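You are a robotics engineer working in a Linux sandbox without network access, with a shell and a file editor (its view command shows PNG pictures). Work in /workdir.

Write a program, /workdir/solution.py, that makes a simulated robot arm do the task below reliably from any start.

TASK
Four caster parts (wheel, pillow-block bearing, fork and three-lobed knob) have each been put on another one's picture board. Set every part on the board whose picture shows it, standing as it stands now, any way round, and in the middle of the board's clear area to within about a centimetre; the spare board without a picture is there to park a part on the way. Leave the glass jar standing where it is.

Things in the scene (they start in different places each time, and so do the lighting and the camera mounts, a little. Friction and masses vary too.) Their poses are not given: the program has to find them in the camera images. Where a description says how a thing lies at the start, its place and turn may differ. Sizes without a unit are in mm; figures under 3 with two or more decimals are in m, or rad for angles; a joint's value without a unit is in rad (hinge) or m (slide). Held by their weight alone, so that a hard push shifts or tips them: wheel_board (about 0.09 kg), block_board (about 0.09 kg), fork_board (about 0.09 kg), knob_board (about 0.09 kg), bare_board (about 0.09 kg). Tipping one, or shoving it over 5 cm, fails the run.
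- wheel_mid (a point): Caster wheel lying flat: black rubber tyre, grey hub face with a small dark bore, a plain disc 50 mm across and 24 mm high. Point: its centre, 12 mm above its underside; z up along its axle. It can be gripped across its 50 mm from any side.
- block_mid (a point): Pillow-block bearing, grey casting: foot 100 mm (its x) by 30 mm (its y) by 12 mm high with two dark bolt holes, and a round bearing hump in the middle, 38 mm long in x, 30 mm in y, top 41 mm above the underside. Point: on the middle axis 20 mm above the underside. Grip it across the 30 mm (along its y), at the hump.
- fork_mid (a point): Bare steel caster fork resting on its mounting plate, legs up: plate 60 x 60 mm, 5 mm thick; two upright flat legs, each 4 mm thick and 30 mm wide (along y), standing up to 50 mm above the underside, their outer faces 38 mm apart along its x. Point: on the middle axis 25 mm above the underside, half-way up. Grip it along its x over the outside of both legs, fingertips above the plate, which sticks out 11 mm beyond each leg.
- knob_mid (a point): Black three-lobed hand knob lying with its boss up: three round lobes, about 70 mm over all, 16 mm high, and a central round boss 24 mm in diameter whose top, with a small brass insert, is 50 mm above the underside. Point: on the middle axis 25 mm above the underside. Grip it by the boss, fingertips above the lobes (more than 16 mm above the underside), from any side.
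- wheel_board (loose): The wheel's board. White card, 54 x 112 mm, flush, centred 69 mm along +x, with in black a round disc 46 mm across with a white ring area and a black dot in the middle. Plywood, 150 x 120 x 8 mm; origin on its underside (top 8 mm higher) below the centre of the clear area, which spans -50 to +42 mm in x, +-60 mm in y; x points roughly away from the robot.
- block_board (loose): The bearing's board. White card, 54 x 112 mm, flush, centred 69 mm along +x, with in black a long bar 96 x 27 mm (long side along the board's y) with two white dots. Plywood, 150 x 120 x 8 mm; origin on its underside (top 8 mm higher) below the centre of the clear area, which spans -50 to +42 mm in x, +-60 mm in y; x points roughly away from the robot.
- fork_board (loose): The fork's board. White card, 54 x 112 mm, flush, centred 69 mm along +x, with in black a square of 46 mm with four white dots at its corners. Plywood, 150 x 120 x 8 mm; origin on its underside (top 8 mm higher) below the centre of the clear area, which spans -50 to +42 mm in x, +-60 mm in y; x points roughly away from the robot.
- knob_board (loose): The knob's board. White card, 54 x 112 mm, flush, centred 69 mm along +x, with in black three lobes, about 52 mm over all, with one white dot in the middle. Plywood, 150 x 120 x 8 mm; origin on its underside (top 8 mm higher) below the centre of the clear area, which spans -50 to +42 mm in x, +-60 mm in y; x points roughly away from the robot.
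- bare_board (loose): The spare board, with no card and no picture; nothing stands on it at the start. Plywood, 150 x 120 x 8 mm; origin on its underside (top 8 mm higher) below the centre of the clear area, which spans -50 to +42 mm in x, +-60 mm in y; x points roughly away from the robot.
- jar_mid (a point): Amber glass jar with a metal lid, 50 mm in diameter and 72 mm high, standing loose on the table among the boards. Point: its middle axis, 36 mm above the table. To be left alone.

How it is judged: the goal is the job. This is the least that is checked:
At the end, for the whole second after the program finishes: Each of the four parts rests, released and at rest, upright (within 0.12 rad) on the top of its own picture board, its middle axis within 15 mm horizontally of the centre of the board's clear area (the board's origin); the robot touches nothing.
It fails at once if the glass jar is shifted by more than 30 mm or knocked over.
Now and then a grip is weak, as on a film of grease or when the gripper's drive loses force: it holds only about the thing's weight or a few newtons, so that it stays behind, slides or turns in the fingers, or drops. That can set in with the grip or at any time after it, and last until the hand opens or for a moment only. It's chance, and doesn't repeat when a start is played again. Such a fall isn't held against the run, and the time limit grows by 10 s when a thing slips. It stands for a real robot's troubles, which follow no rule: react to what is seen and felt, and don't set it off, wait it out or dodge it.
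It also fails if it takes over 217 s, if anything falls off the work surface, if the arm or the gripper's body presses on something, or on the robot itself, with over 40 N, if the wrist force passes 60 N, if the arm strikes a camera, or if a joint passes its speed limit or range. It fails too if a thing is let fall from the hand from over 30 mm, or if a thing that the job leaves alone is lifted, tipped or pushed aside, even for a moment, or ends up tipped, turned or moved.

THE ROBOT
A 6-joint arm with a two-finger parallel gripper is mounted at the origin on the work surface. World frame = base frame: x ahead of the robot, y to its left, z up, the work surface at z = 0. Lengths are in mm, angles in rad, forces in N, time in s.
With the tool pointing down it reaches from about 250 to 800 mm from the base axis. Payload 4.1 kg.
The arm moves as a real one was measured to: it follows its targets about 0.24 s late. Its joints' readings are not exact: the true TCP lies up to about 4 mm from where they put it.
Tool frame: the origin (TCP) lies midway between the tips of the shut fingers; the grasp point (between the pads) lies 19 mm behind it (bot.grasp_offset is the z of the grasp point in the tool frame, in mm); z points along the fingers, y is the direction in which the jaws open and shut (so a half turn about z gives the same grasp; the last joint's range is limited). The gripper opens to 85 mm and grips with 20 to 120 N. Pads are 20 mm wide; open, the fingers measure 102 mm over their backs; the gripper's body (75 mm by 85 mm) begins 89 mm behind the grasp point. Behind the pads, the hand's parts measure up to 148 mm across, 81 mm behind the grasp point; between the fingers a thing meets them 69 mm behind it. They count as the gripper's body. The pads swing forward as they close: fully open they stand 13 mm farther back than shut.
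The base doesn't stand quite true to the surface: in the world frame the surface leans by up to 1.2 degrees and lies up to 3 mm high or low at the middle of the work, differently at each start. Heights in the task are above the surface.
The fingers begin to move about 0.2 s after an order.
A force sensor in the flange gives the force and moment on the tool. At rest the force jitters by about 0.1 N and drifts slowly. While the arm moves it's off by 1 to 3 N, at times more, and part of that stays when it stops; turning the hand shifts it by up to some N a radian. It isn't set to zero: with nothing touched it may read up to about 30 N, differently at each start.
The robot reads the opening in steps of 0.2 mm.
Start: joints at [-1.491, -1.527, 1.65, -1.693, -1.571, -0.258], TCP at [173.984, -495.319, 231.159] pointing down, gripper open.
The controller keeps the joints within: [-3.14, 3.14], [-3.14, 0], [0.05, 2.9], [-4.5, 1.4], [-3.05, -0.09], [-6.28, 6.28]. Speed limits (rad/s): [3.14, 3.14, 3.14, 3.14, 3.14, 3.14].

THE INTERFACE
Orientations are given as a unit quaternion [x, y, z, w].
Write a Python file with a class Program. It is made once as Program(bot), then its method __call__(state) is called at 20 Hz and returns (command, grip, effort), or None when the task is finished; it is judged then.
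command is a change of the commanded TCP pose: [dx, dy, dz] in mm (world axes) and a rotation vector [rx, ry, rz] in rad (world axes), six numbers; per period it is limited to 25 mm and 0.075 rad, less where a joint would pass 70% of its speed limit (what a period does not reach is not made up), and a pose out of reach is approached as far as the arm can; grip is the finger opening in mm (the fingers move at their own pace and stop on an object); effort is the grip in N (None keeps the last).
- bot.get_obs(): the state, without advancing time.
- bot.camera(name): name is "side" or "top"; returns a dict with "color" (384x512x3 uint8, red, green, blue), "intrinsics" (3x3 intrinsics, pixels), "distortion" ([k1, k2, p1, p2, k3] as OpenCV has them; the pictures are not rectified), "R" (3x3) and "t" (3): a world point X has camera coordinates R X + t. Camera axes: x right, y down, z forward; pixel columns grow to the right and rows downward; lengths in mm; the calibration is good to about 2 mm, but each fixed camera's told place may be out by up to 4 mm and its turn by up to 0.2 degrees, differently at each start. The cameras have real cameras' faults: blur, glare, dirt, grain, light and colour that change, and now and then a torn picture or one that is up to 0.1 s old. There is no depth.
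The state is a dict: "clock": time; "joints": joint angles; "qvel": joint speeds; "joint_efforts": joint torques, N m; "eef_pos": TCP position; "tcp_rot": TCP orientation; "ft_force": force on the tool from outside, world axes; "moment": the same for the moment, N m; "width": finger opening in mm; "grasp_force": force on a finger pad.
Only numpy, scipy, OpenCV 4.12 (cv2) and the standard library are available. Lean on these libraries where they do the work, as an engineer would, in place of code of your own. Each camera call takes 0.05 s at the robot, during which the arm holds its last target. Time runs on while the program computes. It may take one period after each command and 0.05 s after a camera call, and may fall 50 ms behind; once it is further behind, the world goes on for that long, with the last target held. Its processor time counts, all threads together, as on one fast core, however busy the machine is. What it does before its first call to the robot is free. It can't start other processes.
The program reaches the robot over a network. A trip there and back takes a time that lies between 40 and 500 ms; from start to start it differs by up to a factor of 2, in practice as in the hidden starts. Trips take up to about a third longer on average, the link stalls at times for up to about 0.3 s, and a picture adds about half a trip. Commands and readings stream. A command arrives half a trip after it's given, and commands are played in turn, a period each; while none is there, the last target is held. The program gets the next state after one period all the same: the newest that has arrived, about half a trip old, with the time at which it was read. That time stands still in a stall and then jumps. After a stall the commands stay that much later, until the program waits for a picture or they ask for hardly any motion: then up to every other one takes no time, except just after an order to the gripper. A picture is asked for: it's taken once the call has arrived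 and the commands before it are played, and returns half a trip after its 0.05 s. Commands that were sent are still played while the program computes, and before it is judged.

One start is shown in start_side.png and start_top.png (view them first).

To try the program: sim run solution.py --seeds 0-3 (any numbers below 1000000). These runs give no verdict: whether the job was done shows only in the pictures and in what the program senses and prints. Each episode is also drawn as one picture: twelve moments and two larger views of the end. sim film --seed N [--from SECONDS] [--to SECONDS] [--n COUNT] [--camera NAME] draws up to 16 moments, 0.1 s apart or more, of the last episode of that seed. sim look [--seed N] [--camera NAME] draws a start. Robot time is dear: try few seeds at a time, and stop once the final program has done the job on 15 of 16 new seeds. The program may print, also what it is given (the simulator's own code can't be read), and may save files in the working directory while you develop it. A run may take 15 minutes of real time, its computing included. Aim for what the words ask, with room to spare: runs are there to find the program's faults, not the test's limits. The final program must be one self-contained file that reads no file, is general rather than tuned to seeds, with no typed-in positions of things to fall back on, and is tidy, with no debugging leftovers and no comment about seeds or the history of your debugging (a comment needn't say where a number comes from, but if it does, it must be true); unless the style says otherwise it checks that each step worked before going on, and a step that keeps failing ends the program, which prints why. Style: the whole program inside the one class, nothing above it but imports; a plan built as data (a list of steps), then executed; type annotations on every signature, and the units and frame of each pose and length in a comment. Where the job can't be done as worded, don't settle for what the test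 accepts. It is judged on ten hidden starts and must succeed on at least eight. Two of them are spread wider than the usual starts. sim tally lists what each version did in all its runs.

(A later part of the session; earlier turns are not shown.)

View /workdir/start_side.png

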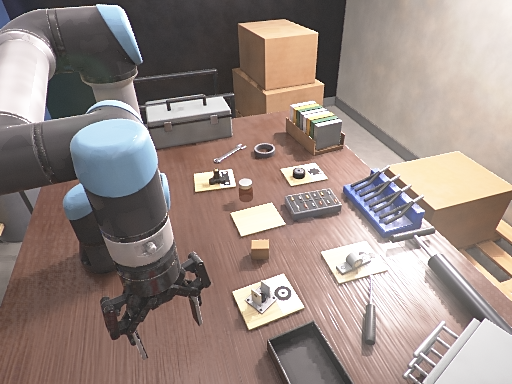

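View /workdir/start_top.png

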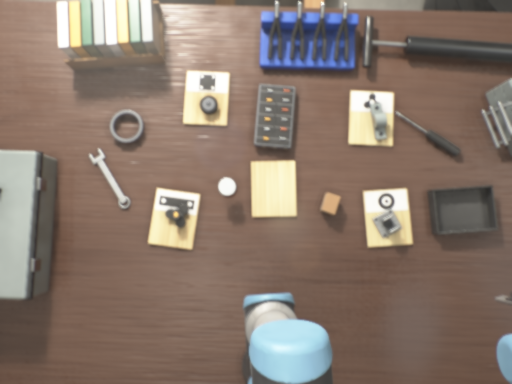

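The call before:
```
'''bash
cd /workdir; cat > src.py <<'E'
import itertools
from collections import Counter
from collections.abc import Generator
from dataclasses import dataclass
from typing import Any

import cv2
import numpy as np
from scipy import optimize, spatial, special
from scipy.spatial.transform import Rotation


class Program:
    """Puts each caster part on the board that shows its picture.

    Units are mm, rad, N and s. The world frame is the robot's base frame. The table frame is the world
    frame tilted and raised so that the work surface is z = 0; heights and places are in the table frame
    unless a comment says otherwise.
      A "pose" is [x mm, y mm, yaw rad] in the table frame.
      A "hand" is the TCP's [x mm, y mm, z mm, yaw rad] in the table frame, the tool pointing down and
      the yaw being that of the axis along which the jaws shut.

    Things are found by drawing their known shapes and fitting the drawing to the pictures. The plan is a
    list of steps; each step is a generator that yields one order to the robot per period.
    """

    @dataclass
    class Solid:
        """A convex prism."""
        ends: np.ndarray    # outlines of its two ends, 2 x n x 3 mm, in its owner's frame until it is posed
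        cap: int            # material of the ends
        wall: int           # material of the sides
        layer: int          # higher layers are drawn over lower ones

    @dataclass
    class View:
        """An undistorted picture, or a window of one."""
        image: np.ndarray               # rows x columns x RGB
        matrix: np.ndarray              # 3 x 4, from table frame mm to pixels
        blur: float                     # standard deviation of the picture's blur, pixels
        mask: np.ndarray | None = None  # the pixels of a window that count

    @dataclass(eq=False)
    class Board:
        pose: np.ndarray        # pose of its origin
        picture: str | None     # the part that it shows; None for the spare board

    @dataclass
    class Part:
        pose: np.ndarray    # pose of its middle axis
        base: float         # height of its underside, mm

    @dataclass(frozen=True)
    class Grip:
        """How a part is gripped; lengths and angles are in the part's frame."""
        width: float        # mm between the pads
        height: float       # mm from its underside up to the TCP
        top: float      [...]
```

View /workdir/o.png

```text
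solution.py:173: 121
solution.py:237: 121
solution.py:569: 124
solution.py:690: 121
9 0.2936544418334961 3.904039319285265 [-0.06 -0.14  0.54] [] 5
11 0.2786426544189453 1.581453617619119 [-0.06 -0.05 -0.23] [] 6
14 0.3716297149658203 5.628068966191054 [-0.99 -0.4  -0.34] [] 5
18 0.3786659240722656 3.498315668020186 [ 0.48  0.34 -0.78] [] 5
32 0.38291072845458984 4.358240162135139 [-0.35  0.25 -0.54] [] 6
46 0.8928136825561523 31.4226887374488 [ 0.75 -0.2   0.06] [] 5
54 0.09400081634521484 2.521538030189402 [-0.11  0.4   0.27] [] 6
56 0.13340282440185547 9.041876068887657 [ 0.48 -0.39  0.31] [] 5
72 0.26164722442626953 4.98195097699912 [ 0.54 -0.21 -0.45] [] 5
719.3475885452677 420.28995928770934
```

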